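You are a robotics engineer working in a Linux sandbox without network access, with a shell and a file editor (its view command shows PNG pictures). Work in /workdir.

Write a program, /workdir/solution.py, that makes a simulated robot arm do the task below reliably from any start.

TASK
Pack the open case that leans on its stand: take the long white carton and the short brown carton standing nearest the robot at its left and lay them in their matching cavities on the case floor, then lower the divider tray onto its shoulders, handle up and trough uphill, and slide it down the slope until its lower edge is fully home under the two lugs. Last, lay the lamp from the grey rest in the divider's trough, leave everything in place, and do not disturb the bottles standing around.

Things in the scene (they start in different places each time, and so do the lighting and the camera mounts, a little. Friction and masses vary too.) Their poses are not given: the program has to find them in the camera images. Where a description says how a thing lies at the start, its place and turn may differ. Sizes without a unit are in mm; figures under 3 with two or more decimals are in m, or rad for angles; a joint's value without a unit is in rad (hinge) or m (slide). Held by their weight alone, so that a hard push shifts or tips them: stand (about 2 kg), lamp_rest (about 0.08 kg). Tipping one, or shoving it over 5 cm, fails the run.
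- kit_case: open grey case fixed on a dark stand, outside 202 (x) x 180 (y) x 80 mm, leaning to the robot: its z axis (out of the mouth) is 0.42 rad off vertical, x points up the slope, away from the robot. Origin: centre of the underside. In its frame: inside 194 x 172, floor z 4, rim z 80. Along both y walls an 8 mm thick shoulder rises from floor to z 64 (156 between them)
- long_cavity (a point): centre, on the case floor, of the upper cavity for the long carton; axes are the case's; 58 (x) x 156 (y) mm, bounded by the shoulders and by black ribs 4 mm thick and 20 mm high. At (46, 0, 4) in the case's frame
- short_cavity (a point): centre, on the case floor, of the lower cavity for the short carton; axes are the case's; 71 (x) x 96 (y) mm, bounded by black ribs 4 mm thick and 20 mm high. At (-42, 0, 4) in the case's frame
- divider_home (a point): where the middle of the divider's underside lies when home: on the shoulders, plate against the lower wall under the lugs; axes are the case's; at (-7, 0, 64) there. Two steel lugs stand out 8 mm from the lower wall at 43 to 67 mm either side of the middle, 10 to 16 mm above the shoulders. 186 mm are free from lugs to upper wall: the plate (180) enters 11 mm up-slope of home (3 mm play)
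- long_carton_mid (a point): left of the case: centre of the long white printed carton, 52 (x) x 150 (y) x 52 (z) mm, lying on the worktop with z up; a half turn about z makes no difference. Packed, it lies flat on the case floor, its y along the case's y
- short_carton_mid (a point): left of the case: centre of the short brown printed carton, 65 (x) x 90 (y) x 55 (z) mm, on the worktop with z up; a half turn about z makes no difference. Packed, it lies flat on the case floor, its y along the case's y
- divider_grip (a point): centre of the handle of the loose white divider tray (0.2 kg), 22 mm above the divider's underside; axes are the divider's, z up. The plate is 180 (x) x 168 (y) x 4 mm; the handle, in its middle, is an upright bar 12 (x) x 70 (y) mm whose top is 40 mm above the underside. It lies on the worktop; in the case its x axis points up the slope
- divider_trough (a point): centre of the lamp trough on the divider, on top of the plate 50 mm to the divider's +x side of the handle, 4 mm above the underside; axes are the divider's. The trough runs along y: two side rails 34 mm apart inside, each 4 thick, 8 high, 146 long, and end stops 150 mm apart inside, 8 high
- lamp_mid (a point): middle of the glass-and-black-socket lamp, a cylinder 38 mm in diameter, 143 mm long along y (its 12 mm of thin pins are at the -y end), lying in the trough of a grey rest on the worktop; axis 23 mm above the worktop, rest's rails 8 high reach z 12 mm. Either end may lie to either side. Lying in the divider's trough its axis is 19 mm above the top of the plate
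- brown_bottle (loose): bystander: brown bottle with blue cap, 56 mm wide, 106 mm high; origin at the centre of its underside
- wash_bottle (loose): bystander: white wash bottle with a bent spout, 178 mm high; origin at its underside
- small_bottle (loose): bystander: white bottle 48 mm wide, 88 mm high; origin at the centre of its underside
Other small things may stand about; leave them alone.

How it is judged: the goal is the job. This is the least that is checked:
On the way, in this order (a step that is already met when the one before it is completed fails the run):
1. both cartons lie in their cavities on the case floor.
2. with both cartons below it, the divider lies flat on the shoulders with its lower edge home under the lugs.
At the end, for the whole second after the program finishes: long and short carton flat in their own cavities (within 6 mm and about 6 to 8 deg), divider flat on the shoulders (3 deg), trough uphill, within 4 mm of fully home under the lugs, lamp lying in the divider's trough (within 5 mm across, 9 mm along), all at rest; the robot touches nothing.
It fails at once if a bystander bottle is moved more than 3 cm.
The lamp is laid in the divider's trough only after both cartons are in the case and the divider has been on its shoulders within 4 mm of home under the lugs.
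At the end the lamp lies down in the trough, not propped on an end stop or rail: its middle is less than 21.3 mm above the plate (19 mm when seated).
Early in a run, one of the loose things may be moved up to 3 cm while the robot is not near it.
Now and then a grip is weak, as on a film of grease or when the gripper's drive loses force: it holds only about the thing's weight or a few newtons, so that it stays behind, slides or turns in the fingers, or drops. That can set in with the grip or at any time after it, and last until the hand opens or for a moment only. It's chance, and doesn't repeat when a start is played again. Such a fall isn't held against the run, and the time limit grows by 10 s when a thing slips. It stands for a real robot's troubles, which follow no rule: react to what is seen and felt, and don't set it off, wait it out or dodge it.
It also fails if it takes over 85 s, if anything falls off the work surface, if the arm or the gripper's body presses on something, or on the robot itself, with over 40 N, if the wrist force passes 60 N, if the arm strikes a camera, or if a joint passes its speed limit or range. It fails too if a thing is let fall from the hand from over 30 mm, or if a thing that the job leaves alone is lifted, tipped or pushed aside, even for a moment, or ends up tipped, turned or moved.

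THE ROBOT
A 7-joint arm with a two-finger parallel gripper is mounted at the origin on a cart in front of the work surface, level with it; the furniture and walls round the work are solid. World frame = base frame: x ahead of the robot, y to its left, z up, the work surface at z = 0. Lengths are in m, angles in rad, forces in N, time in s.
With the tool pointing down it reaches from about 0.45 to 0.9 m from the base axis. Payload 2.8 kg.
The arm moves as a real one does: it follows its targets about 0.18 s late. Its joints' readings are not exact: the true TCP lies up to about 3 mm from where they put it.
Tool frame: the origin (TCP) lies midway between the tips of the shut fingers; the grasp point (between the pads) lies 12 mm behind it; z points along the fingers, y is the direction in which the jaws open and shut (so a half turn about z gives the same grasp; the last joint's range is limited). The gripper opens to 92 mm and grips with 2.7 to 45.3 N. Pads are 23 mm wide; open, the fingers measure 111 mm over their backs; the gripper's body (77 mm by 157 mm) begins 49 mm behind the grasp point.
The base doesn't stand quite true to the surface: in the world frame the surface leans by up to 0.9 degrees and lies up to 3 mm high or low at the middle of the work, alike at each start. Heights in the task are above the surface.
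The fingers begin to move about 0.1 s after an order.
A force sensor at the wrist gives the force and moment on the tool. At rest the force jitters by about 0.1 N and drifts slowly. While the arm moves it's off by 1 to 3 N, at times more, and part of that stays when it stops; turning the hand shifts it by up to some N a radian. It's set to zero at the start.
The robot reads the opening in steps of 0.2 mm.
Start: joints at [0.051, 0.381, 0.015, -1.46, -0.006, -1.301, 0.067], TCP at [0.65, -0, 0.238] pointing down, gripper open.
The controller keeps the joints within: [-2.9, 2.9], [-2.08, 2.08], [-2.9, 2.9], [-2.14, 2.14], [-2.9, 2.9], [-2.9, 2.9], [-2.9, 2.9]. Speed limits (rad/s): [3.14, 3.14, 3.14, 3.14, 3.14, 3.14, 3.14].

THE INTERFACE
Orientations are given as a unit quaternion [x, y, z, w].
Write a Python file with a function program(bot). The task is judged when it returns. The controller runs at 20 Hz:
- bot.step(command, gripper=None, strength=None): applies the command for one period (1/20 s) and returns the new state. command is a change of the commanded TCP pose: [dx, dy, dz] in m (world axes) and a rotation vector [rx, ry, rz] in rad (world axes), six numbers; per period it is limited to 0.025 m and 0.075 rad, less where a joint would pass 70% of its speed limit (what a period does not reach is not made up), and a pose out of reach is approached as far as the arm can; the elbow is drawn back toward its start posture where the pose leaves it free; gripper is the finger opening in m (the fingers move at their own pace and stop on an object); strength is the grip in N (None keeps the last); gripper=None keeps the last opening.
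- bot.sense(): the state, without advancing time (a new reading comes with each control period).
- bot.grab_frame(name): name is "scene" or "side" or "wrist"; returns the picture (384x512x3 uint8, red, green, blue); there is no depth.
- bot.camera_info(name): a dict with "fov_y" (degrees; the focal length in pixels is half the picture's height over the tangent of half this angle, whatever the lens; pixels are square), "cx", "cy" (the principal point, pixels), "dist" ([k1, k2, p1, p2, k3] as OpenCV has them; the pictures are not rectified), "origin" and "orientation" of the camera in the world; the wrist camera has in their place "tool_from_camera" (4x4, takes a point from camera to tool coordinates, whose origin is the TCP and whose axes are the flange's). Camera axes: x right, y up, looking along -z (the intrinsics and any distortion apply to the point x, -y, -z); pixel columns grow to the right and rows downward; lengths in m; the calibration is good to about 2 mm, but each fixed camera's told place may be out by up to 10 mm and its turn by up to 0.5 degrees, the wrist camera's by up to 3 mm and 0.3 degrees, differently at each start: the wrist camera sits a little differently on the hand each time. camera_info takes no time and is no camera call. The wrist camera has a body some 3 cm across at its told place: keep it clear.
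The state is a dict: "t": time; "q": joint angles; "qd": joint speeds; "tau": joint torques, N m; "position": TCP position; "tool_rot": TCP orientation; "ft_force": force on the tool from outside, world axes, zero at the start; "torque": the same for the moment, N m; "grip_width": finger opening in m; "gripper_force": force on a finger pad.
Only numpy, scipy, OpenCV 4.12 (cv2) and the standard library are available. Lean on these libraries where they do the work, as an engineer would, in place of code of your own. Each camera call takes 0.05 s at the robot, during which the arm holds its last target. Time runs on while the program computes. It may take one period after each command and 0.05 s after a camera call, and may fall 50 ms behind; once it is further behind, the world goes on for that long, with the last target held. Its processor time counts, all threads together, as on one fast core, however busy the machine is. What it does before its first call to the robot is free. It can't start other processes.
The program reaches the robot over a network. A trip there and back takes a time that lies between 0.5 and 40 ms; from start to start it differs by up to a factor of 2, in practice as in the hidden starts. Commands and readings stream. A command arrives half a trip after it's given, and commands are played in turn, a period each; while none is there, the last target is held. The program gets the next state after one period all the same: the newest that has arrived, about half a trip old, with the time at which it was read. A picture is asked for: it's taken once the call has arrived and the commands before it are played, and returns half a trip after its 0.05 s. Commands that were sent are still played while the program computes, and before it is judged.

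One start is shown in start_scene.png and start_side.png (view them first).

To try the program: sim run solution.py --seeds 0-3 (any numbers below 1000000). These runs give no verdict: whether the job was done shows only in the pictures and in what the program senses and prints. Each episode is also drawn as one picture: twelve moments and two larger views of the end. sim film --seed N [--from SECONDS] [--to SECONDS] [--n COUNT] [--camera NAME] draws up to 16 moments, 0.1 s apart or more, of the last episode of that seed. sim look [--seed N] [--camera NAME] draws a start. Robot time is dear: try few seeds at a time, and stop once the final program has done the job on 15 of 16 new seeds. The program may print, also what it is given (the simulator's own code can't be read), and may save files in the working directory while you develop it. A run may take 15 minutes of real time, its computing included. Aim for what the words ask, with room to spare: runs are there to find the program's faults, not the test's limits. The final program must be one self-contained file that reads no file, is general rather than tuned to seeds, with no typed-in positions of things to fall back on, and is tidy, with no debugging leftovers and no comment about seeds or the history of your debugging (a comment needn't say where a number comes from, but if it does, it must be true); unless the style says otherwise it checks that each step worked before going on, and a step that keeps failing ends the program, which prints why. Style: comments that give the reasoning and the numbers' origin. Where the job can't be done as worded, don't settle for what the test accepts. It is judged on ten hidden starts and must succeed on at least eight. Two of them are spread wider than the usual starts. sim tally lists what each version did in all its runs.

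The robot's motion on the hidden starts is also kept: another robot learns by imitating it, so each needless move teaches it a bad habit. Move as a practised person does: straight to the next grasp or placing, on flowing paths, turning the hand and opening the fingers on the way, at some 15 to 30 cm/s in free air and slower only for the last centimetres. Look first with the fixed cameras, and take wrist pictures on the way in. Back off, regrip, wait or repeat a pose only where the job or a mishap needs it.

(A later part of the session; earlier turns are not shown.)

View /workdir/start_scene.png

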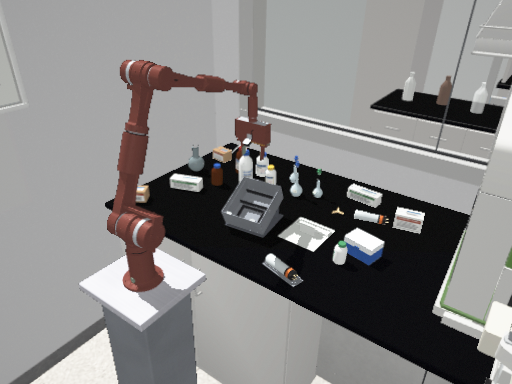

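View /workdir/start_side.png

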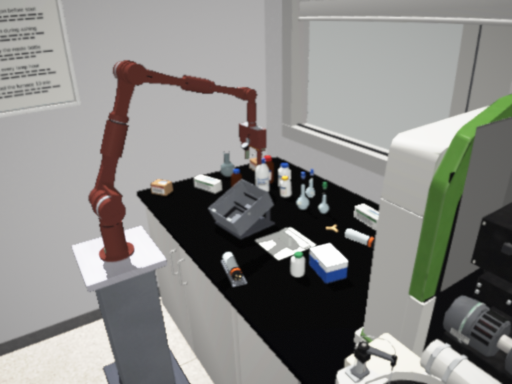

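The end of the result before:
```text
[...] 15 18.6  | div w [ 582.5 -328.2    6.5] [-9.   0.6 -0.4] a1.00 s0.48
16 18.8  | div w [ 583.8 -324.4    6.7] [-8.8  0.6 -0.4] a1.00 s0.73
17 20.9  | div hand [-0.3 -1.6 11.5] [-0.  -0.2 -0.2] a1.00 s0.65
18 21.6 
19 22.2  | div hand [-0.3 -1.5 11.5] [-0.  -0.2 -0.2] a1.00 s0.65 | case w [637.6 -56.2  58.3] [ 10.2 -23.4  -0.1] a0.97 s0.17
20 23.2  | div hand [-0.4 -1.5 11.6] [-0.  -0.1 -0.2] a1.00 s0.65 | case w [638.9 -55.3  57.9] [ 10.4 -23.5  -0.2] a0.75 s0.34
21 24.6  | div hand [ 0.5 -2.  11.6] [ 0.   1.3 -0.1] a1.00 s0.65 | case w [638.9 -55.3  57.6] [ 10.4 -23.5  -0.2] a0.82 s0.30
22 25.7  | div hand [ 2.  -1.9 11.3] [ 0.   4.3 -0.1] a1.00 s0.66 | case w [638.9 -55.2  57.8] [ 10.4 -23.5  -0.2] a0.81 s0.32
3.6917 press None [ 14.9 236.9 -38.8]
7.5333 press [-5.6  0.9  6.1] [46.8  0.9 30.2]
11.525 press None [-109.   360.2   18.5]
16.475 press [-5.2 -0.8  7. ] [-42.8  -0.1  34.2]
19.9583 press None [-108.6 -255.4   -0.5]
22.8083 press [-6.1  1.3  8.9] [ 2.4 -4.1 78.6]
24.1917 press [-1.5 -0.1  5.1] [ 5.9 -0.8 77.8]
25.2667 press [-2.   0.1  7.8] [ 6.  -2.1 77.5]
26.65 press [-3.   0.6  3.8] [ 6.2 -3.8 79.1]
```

View /workdir/pics/a.png

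```bash
cd /workdir; cat > st.py <<'E'
import pickle,sys,numpy as np
exec(open('solution.py').read())
np.set_printoptions(precision=1,suppress=True,linewidth=220)
L=pickle.load(open(f'runs/{sys.argv[1]}.pkl','rb'));t0,t1=float(sys.argv[2]),float(sys.argv[3]);n=int(sys.argv[4]) if len(sys.argv)>4 else 1
for s,ref,trim,h in [x for x in L['steps'] if t0<=x[0]['t']<=t1][::n]:
    c=to_coords(tool_pose(s));print('%.2f'%s['t'],ref[:3]*1e3,'err',(c-ref)[:3]*1e3,np.degrees((c-ref)[3:]),'trim',trim[:3]*1e3,np.degrees(trim[3:]),'F',s['ft_force'],'w%.1f g%.1f'%(s['grip_width']*1e3,s['gripper_force']),'q3 %.2f'%s['q'][2])
E
python3 st.py 0 20.8 23.3; python3 st.py 0 11.6 16.6 3
```

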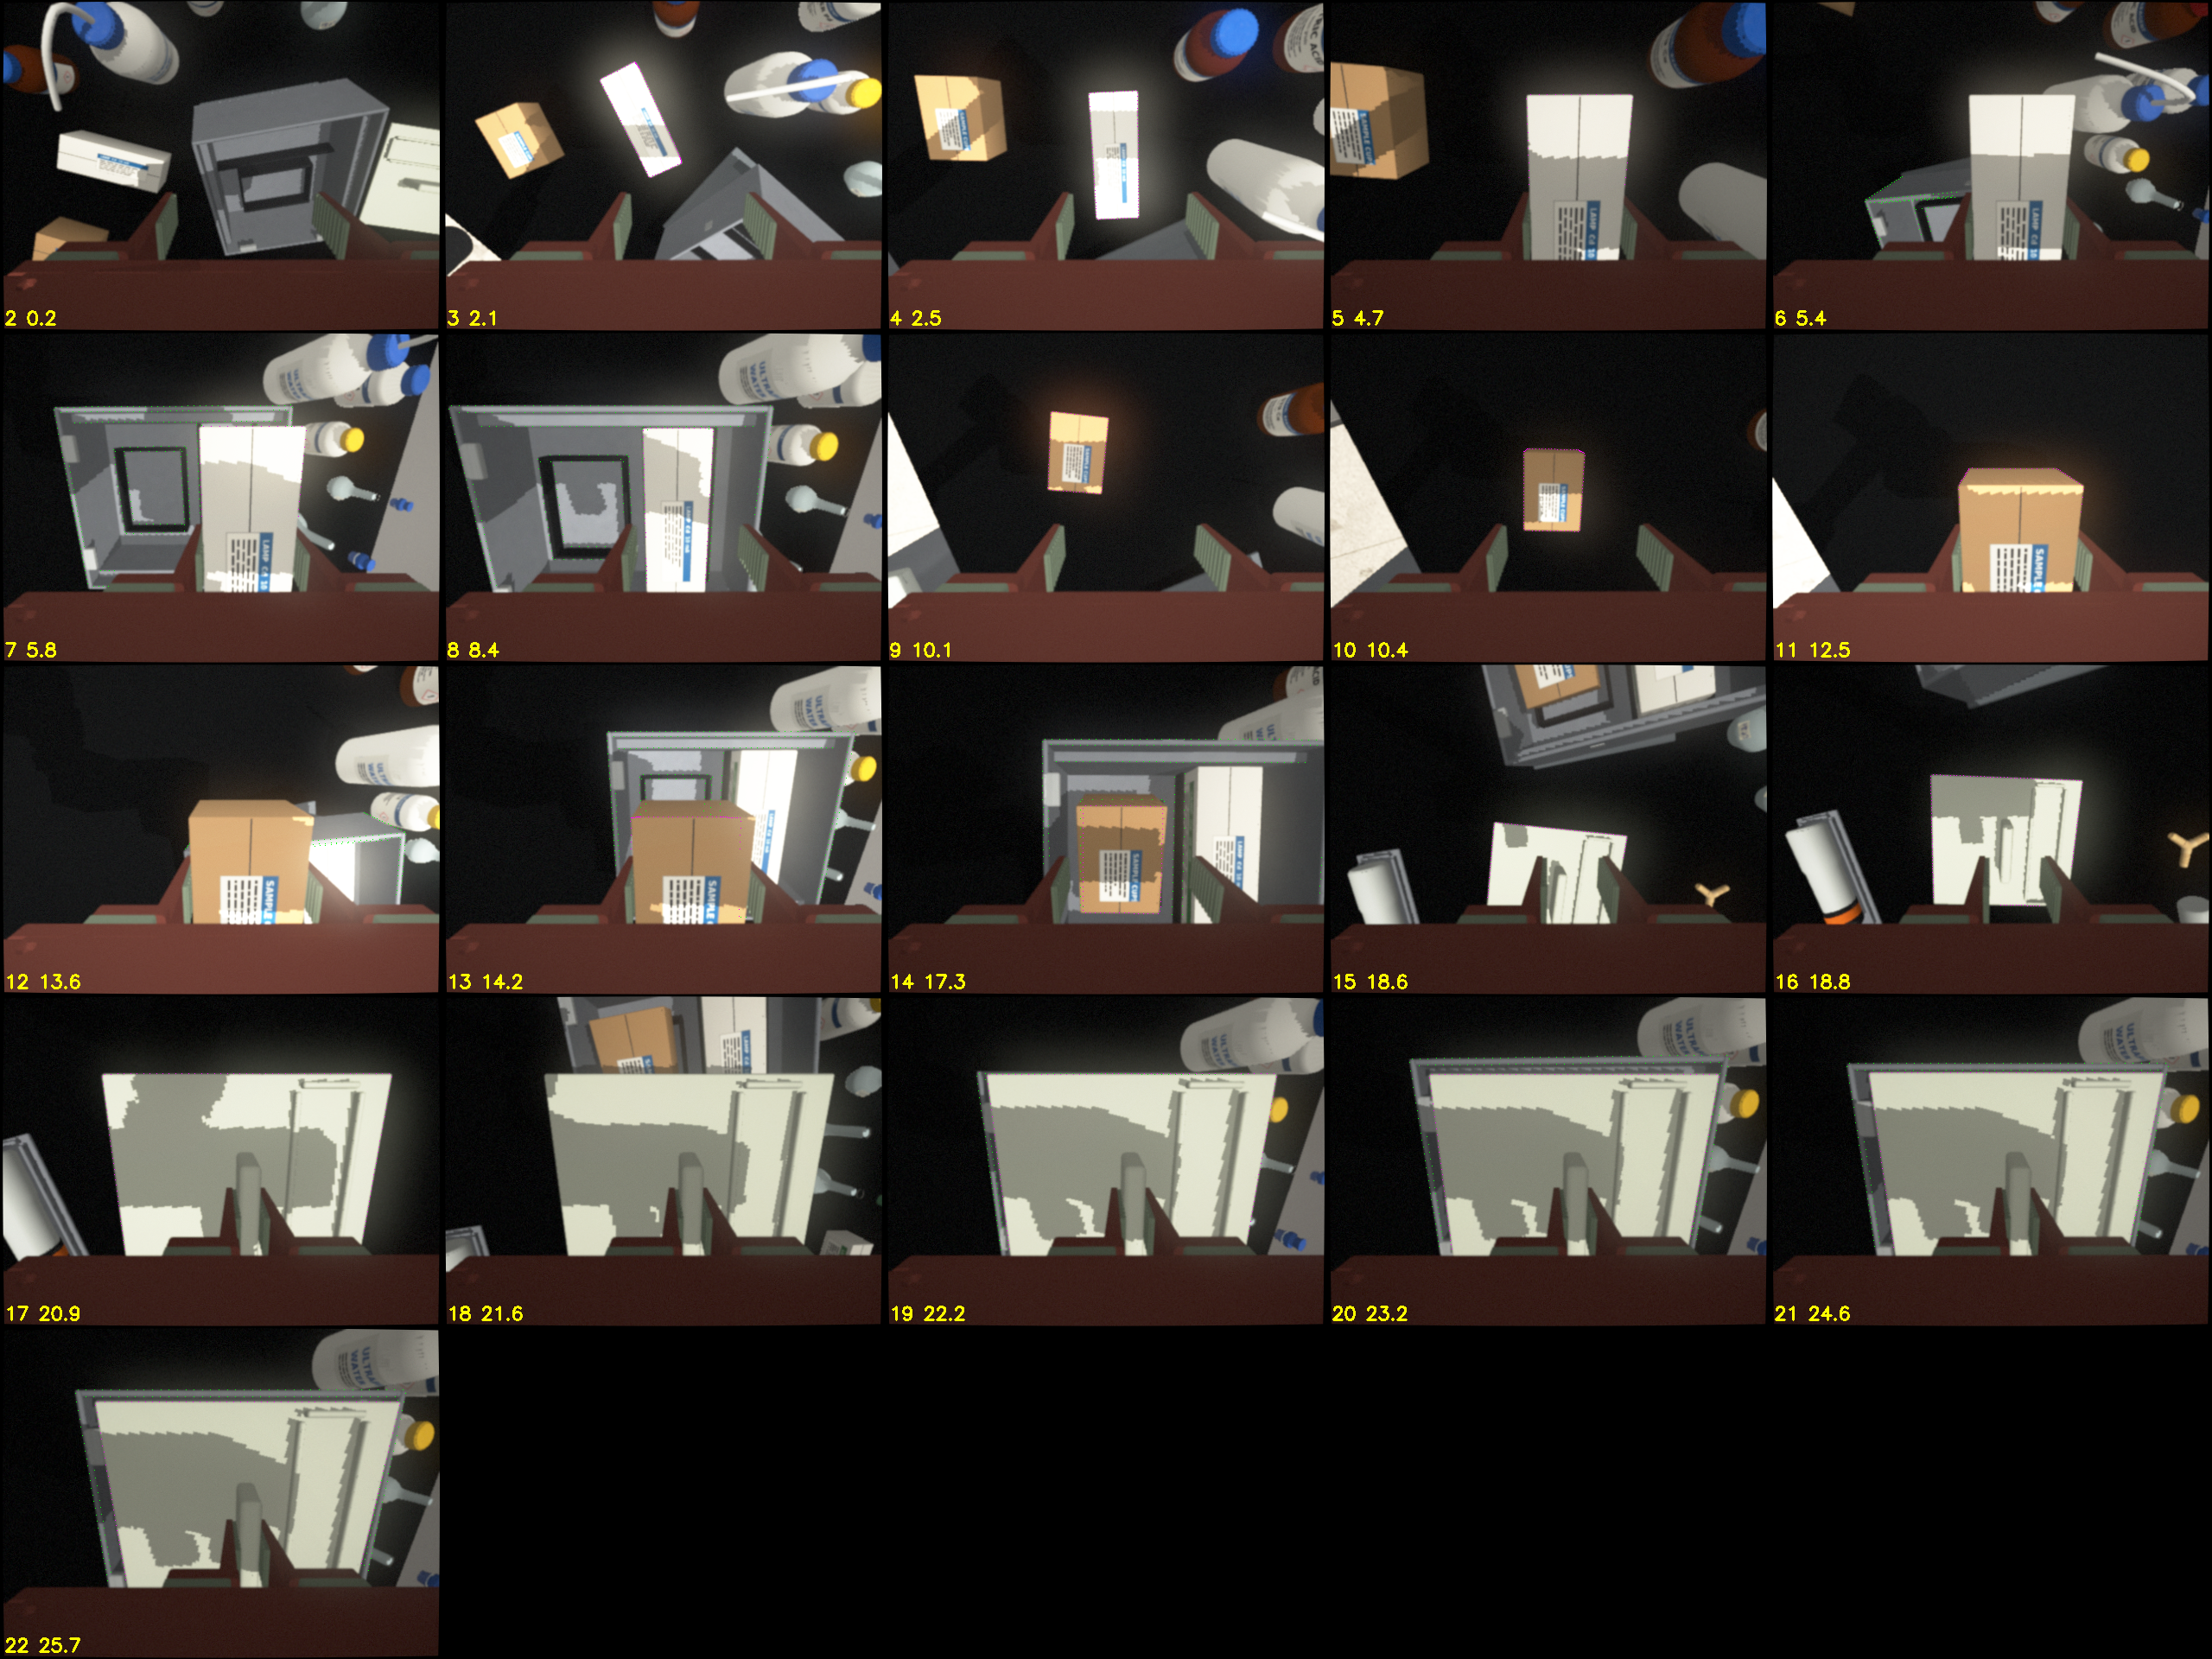

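```text
20.81 [ 584.9 -309.1  115.8] err [ -0.7 -14.3 -48.5] [-0.3  1.1 -1. ] trim [0.9 0.5 3.6] [-0.1 -0.  -0. ] F [-0.3  0.1 -2.3] w11.8 g32.0 q3 -0.12
20.86 [ 585.8 -294.   138.4] err [ -1.1 -27.8 -58.1] [-0.5  2.2 -2. ] trim [0.9 0.7 3.9] [-0.1 -0.  -0. ] F [ 0.2  0.  -2.1] w11.8 g32.0 q3 -0.11
20.99 [ 587.  -274.6  157.6] err [ -1.7 -35.2 -38.6] [-0.7  2.8 -2.5] trim [0.9 1.4 4.5] [-0.1 -0.1  0. ] F [-0.6  1.3 -0.7] w11.8 g32.0 q3 -0.11
21.04 [ 587.8 -261.5  166.5] err [ -0.3 -43.5 -36.7] [-1.   3.2 -3. ] trim [0.9 1.6 4.6] [-0.1 -0.1  0. ] F [ 0.4  0.2 -0.8] w11.8 g32.0 q3 -0.10
21.09 [ 588.8 -247.4  173.4] err [ -0.6 -51.5 -34. ] [-1.2  3.7 -3.6] trim [0.9 1.9 4.7] [-0.  -0.1  0.1] F [ 0.6 -1.8 -2.5] w11.8 g32.0 q3 -0.10
21.14 [ 589.8 -232.5  178. ] err [ -2.2 -56.2 -27.5] [-1.2  4.3 -4. ] trim [0.9 2.3 4.8] [-0.  -0.1  0.1] F [ 0.1 -0.4 -2.9] w11.8 g32.0 q3 -0.09
21.19 [ 590.9 -217.   180.1] err [ -3.2 -58.3 -18.5] [-1.1  4.7 -4.2] trim [0.9 2.7 4.8] [-0.  -0.1  0.1] F [-0.6  0.9 -2.3] w11.8 g32.0 q3 -0.09
21.24 [ 592.  -201.2  180.2] err [ -2.8 -60.3  -9.3] [-1.2  4.8 -4.3] trim [0.9 3.  4.8] [-0.  -0.1  0.1] F [-0.1  0.1 -1.5] w11.8 g32.0 q3 -0.08
21.29 [ 593.2 -185.2  180.2] err [ -2.7 -61.6  -2.2] [-1.3  4.9 -4.4] trim [0.9 3.4 4.7] [-0.  -0.2  0.2] F [ 0.8  1.1 -0.9] w11.8 g32.0 q3 -0.07
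21.34 [ 594.3 -169.4  180.1] err [ -2.7 -62.1   2.5] [-1.3  5.  -4.4] trim [0.9 3.7 4.6] [-0.  -0.2  0.2] F [ 0.4  0.6 -0.9] w11.8 g32.0 q3 -0.06
21.39 [ 595.4 -153.9  180. ] err [ -2.7 -61.8   5.3] [-1.3  5.  -4.4] trim [0.9 4.1 4.5] [ 0.  -0.2  0.2] F [-0.4  0.5 -1.1] w11.8 g32.0 q3 -0.06
21.44 [ 596.5 -139.   179.9] err [ -2.7 -60.7   6.8] [-1.2  5.  -4.3] trim [0.9 4.4 4.3] [ 0.  -0.2  0.2] F [ 0.3  0.1 -1.3] w11.8 g32.0 q3 -0.05
21.49 [ 597.5 -124.9  179.8] err [ -2.6 -58.7   7.6] [-1.2  4.8 -4.1] trim [0.9 4.7 4.2] [ 0.  -0.3  0.3] F [-0.1  0.7 -2.1] w11.8 g32.0 q3 -0.04
21.54 [ 599.1 -103.3  179.7] err [ -3.  -64.3   8. ] [-1.3  5.4 -4.5] trim [0.9 5.  4. ] [ 0.  -0.3  0.3] F [-0.4  1.1 -1.8] w11.8 g32.0 q3 -0.03
21.68 [600.3 -85.6 179.6] err [ -1.4 -39.3   8. ] [-0.8  3.5 -2.7] trim [0.8 5.9 3.5] [ 0.1 -0.3  0.3] F [-0.1  1.1 -1.4] w11.8 g32.0 q3 -0.01
21.73 [600.8 -77.3 179.5] err [ -0.7 -35.1   8.1] [-0.6  3.2 -2.2] trim [0.8 6.1 3.2] [ 0.1 -0.4  0.3] F [ 0.8  1.  -0.1] w11.8 g32.0 q3 -0.00
21.77 [601.2 -70.7 178.2] err [ -0.8 -32.5   9.2] [-0.6  2.8 -2. ] trim [0.7 6.4 2.9] [ 0.1 -0.4  0.3] F [ 0.8  0.7 -1.3] w11.8 g32.0 q3 0.00
21.82 [601.5 -65.9 175.4] err [ -0.7 -27.9  11.6] [-0.6  2.3 -1.9] trim [0.7 6.8 2.5] [ 0.1 -0.4  0.4] F [-0.2  0.8 -0.3] w11.8 g32.0 q3 0.01
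21.88 [601.7 -63.  171.5] err [ -0.4 -21.4  14.9] [-0.5  1.7 -1.4] trim [0.7 7.1 1.9] [ 0.1 -0.4  0.4] F [ 0.1  0.1 -0.9] w11.8 g32.0 q3 0.01
21.93 [601.7 -62.  167. ] err [  0.2 -13.1  18.1] [-0.3  1.1 -0.8] trim [0.6 7.1 1.1] [ 0.1 -0.4  0.4] F [-0.5  0.4 -1.6] w11.8 g32.0 q3 0.01
21.98 [601.7 -62.  162.6] err [ 0.7 -5.3 20.3] [-0.1  0.5 -0.2] trim [0.5 6.8 0. ] [ 0.1 -0.4  0.3] F [-0.3  1.4 -1.8] w11.8 g32.0 q3 0.02
22.02 [601.7 -62.  158.9] err [ 0.8 -0.8 20.8] [0.  0.1 0.1] trim [ 0.4  6.3 -1.1] [ 0.1 -0.4  0.3] F [ 0.2  1.3 -1.5] w11.8 g32.0 q3 0.02
22.07 [601.7 -62.  155.7] err [ 0.7  2.3 20.7] [ 0.1 -0.2  0.3] trim [ 0.3  5.7 -2.3] [ 0.1 -0.3  0.2] F [ 0.1  1.5 -1.1] w11.8 g32.0 q3 0.02
22.21 [602.  -62.  155.2] err [ 0.7  5.6 10.1] [ 0.1 -0.6  0.4] trim [-0.1  3.6 -4.4] [ 0.  -0.1  0.1] F [ 0.1  0.9 -2. ] w11.8 g32.0 q3 0.02
22.26 [602.3 -62.  154.5] err [0.2 5.9 7.4] [ 0.1 -0.6  0.4] trim [-0.1  2.6 -4.8] [-0.  0. -0.] F [ 0.4  1.1 -1.4] w11.8 g32.0 q3 0.02
22.31 [602.7 -61.9 153.6] err [-0.   5.8  5.6] [ 0.1 -0.5  0.3] trim [-0.2  1.7 -5. ] [-0.   0.1 -0.1] F [ 0.4  1.  -1.6] w11.8 g32.0 q3 0.02
22.36 [603.2 -61.9 152.5] err [-0.5  5.1  4.2] [ 0.1 -0.5  0.2] trim [-0.2  1.  -5. ] [-0.1  0.2 -0.1] F [-0.1  0.9 -1.5] w11.8 g32.0 q3 0.02
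22.41 [603.8 -61.8 151.2] err [-1.   4.2  3.3] [ 0.1 -0.4  0.2] trim [-0.2  0.5 -4.8] [-0.1  0.2 -0.1] F [-0.1  0.9 -1.6] w11.8 g32.0 q3 0.02
22.46 [604.5 -61.7 149.7] err [-1.6  3.3  2.8] [ 0.1 -0.3  0.1] trim [-0.2  0.1 -4.6] [-0.1  0.2 -0.1] F [ 0.3  0.6 -1.5] w11.8 g32.0 q3 0.02
22.51 [605.2 -61.6 148.1] err [-2.3  2.3  2.3] [ 0.1 -0.1  0.1] trim [ 0.  -0.1 -4.3] [-0.1  0.2 -0.2] F [-0.1  0.6 -1. ] w11.8 g32.0 q3 0.01
22.56 [605.9 -61.4 146.4] err [-3.   1.3  1.9] [ 0. -0.  0.] trim [ 0.3 -0.2 -3.9] [-0.1  0.2 -0.2] F [ 0.2  1.  -1.1] w11.8 g32.0 q3 0.01
22.61 [606.6 -61.3 144.7] err [-3.7  0.2  1.7] [ 0.   0.1 -0. ] trim [ 0.7 -0.1 -3.5] [-0.1  0.2 -0.1] F [-0.1  1.2 -1.2] w11.8 g32.0 q3 0.01
22.66 [607.3 -61.2 143.1] err [-4.3 -0.9  1.5] [-0.   0.2 -0.1] trim [ 1.1  0.1 -3. ] [-0.1  0.1 -0.1] F [-0.2  0.8 -1.3] w11.8 g32.0 q3 0.01
22.71 [608.  -61.1 141.4] err [-4.2 -2.1  1.8] [-0.   0.2 -0.2] trim [ 1.5  0.5 -2.7] [-0.1  0.1 -0.1] F [-0.1  0.9 -1.7] w11.8 g32.0 q3 0.01
22.76 [608.6 -60.9 139.9] err [-3.5 -3.5  2.6] [-0.1  0.1 -0.2] trim [ 1.7  1.2 -2.5] [-0.1  0.1 -0. ] F [-1.8  1.1  1.6] w11.8 g32.0 q3 0.01
22.81 [609.2 -60.8 138.6] err [-2.7 -4.6  4. ] [-0.2 -0.  -0.4] trim [ 1.7  2.  -2.7] [-0.   0.1  0. ] F [-6.   2.4  7.5] w11.8 g32.0 q3 0.01
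22.86 [606.3 -65.5 143. ] err [ 1.3 -0.8 -0.4] [-0.1 -0.1 -0.1] trim [ 1.7  2.  -2.7] [-0.   0.1  0. ] F [-9.9  3.2 13. ] w11.8 g32.0 q3 0.00
22.91 [605.8 -65.6 144.3] err [ 3.2 -1.1 -1.6] [-0.1 -0.2  0.2] trim [ 1.7  2.  -2.7] [-0.   0.1  0. ] F [-5.9  1.7  9.9] w11.8 g32.0 q3 0.00
22.96 [605.  -65.7 146.1] err [ 4.4 -1.1 -3.4] [-0.1 -0.3  0.2] trim [ 1.7  2.  -2.7] [-0.   0.1  0. ] F [-3.8  1.9  6.4] w11.8 g32.0 q3 0.00
23.01 [604.1 -65.9 148.2] err [ 5.2 -1.  -5.4] [-0.1 -0.3  0.2] trim [ 1.7  2.  -2.7] [-0.   0.1  0. ] F [-3.2  1.7  5.9] w11.8 g32.0 q3 0.00
23.06 [603.3 -66.  150. ] err [ 5.7 -0.9 -7.2] [-0.1 -0.2  0.2] trim [ 1.7  2.  -2.7] [-0.   0.1  0. ] F [-0.   0.8  0.7] w11.8 g32.0 q3 0.00
23.11 [602.8 -66.1 151.3] err [ 5.1 -0.4 -8.4] [-0.  -0.1  0.1] trim [ 1.7  2.  -2.7] [-0.   0.1  0. ] F [-0.3  0.9 -1.8] w11.8 g32.0 q3 0.00
23.16 [602.6 -66.1 151.7] err [ 4.5  0.5 -7.9] [ 0.   0.  -0.1] trim [ 1.7  2.  -2.7] [-0.   0.1  0. ] F [ 0.2  1.1 -1.8] w11.8 g32.0 q3 -0.00
23.29 [602.9 -65.6 151.8] err [ 2.5  0.9 -4.3] [ 0.  0. -0.] trim [ 0.6  1.5 -1.1] [-0.   0.1  0. ] F [ 0.2  1.  -1. ] w11.8 g32.0 q3 -0.00
11.62 [469.1 281.3  36.1] err [-0.7 -0.  -4. ] [-0.1  0.1 -0. ] trim [-0.1  1.1 -1.3] [ 0.1  0.2 -0. ] F [0.6 0.6 0. ] w88.0 g0.0 q3 0.05
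11.78 [469.1 281.3  36.1] err [-1.4 -1.  -3.4] [-0.1  0.2  0.1] trim [0.5 1.6 0.3] [ 0.1  0.1 -0.1] F [ 0.9  0.7 -0.3] w66.3 g0.0 q3 0.05
11.93 [469.1 281.3  37.3] err [-1.2 -0.8 -2.5] [-0.1  0.2  0.1] trim [1.2 2.1 1. ] [ 0.2 -0.  -0.1] F [ 0.5  0.4 -1. ] w64.9 g22.0 q3 0.04
12.07 [469.1 281.3  55.1] err [  0.3   0.4 -16.3] [ 0.1 -0.1  0. ] trim [1.1 1.9 1.7] [ 0.2  0.  -0.1] F [ 0.7  0.7 -1.9] w64.9 g22.0 q3 0.04
12.22 [469.3 280.6  88.5] err [  0.7   1.3 -34.7] [ 0.1 -0.  -0.1] trim [1.  1.8 2.8] [ 0.2  0.  -0.1] F [-0.2  1.5 -0.8] w64.9 g22.0 q3 0.03
12.38 [471.6 270.4 126.5] err [ -0.9  11.  -43. ] [ 0.   0.5 -0.8] trim [0.9 1.6 3.9] [ 0.2  0.  -0.1] F [-0.   0.6 -1.7] w64.9 g22.0 q3 0.03
12.61 [479.7 234.9 165.1] err [ -6.2  31.5 -25.9] [-0.1  1.8 -2.4] trim [1.  0.4 4.9] [ 0.2 -0.  -0. ] F [ 0.3  1.2 -0.6] w64.9 g22.0 q3 0.01
12.76 [488.  199.4 169.1] err [-7.9 45.3 -4.3] [-0.1  2.5 -3.4] trim [ 1.1 -0.9  4.8] [ 0.1 -0.1  0.1] F [-0.6  0.9  1.1] w64.9 g22.0 q3 -0.01
12.91 [497.9 157.4 169.1] err [-10.3  52.8   6.3] [-0.2  3.3 -4.1] trim [ 1.2 -2.   4.3] [ 0.1 -0.1  0.1] F [ 1.1  1.  -0.6] w64.9 g22.0 q3 -0.03
13.06 [508.6 111.9 169.1] err [-11.4  57.2   8. ] [-0.2  3.7 -4.6] trim [ 1.4 -3.   3.8] [ 0.1 -0.2  0.2] F [-0.1  1.5 -1.1] w64.9 g22.0 q3 -0.07
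13.21 [519.4  66.  169. ] err [-11.2  57.4   8. ] [-0.3  3.7 -4.6] trim [ 1.5 -3.9  3.4] [ 0.1 -0.2  0.3] F [0.9 1.2 0.3] w64.9 g22.0 q3 -0.11
13.36 [529.6  22.9 169. ] err [-10.5  54.2   7.5] [-0.2  3.6 -4.4] trim [ 1.5 -4.8  3. ] [ 0.1 -0.3  0.3] F [ 0.5  0.9 -1. ] w64.9 g22.0 q3 -0.15
13.51 [540.  -22.  168.9] err [-10.7  54.4   7. ] [-0.2  3.6 -4.5] trim [ 1.6 -5.5  2.6] [ 0.1 -0.3  0.4] F [ 0.   0.8 -0.8] w64.9 g22.0 q3 -0.18
13.74 [547.2 -53.5 168.9] err [-5.8 26.   7.8] [-0.1  1.8 -2.8] trim [ 1.6 -6.3  1.5] [ 0.1 -0.4  0.5] F [ 0.2  0.5 -0.5] w64.9 g22.0 q3 -0.23
13.89 [550.2 -66.5 167.7] err [-4.  15.6  6.9] [ 0.1  1.  -1.3] trim [ 1.8 -6.8  0.3] [ 0.  -0.4  0.6] F [-0.1  0.2 -1.2] w64.9 g22.0 q3 -0.24
14.04 [550.7 -68.5 160.6] err [-2.3 -3.4 11.2] [-0.   0.  -0.5] trim [ 2.2 -4.4 -1.8] [ 0.  -0.3  0.6] F [ 0.   0.1 -0.4] w64.9 g22.0 q3 -0.25
14.28 [550.7 -68.4 157. ] err [ 2.6 -6.3  5.3] [-0.1 -0.6  0.4] trim [ 0.8  0.6 -4.9] [-0.   0.1  0.4] F [-0.4  0.5 -0.5] w64.9 g22.0 q3 -0.25
14.43 [550.6 -67.2 158.3] err [ 2.4 -2.  -1.8] [-2.1 -0.8  0.2] trim [-0.2  1.1 -4.4] [0.1 0.3 0.1] F [ 0.2  1.1 -1.5] w64.9 g22.0 q3 -0.24
14.57 [550.5 -65.  160.7] err [-1.4 -0.8 -7.5] [-4.4 -0.7 -0.5] trim [ 0.   0.7 -2.7] [0.5 0.3 0.1] F [-0.2  1.6 -1.2] w64.9 g22.0 q3 -0.24
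14.72 [550.3 -62.9 163. ] err [-2.  -1.2 -7.4] [-4.8 -0.6 -0.8] trim [ 0.6  0.5 -1.2] [0.8 0.3 0.1] F [ 0.   0.8 -0.8] w64.9 g22.0 q3 -0.22
14.88 [550.4 -61.8 164. ] err [-2.1 -2.1 -5. ] [-3.  -0.1 -0.4] trim [1.3 0.7 0.1] [1.1 0.2 0.1] F [ 0.1  1.  -0.7] w64.9 g22.0 q3 -0.21
15.03 [551.6 -61.5 161.1] err [-2.8 -3.9  0.7] [-0.3  0.1 -0.2] trim [2.2 2.3 0.8] [1.  0.1 0.2] F [-0.  -0.3 -0.9] w64.9 g22.0 q3 -0.21
15.18 [554.2 -61.1 154.9] err [-2.2 -0.4  7.2] [0.8 0.1 0.1] trim [ 2.4  2.6 -0.3] [0.6 0.  0.1] F [ 0.1  0.7 -0.9] w64.9 g22.0 q3 -0.20
15.32 [558.  -60.4 146. ] err [-2.1  0.6 11.8] [ 0.8 -0.1  0.2] trim [ 2.1  2.  -2. ] [ 0.2  0.  -0. ] F [ 0.   0.7 -1.3] w64.9 g22.0 q3 -0.19
15.47 [562.6 -59.6 135.3] err [-1.5  0.1 14.8] [ 0.5 -0.3  0.2] trim [ 1.4  1.7 -3.9] [ 0.1  0.1 -0.1] F [ 0.2  0.3 -0.2] w64.9 g22.0 q3 -0.18
15.62 [567.6 -58.8 123.6] err [-3.1 -0.2 14. ] [ 0.2 -0.2  0.1] trim [ 1.   1.6 -5.2] [ 0.   0.2 -0.1] F [-0.7  0.8 -1. ] w64.9 g22.0 q3 -0.18
15.78 [572.5 -57.9 111.9] err [-4.3 -0.4 12.2] [ 0.1 -0.1 -0. ] trim [ 1.   1.5 -5.9] [-0.   0.2 -0.1] F [-0.1  1.  -1.9] w64.9 g22.0 q3 -0.17
15.93 [577.  -57.1 101.5] err [-4.3 -0.4  9.9] [ 0.1 -0.  -0. ] trim [ 1.1  1.4 -6.1] [-0.   0.2 -0.1] F [-0.   1.2 -0.8] w64.9 g22.0 q3 -0.16
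16.07 [580.6 -56.5  93.1] err [-3.9 -0.3  6.8] [ 0.   0.1 -0. ] trim [ 1.3  1.3 -5.7] [-0.1  0.2 -0.1] F [-0.3  0.2 -1.2] w64.9 g22.0 q3 -0.15
16.23 [583.3 -56.1  86.8] err [-3.5 -0.1  3.6] [ 0.   0.1 -0.1] trim [ 1.6  1.2 -4.7] [-0.1  0.2 -0. ] F [-0.4  1.  -0.9] w64.9 g22.0 q3 -0.14
16.38 [585.1 -55.7  82.4] err [-2.6  0.1  1.5] [ 0.   0.1 -0. ] trim [ 2.   1.  -3.4] [-0.1  0.1 -0. ] F [-0.1  0.5 -0.8] w64.9 g22.0 q3 -0.13
16.52 [584.5 -55.9  81.9] err [ 0.4 -0.5 -0.6] [-0.  -0.  -0.1] trim [ 1.9  1.  -2.8] [-0.1  0.1 -0.1] F [-5.8  0.2  5.6] w64.9 g22.0 q3 -0.12
```

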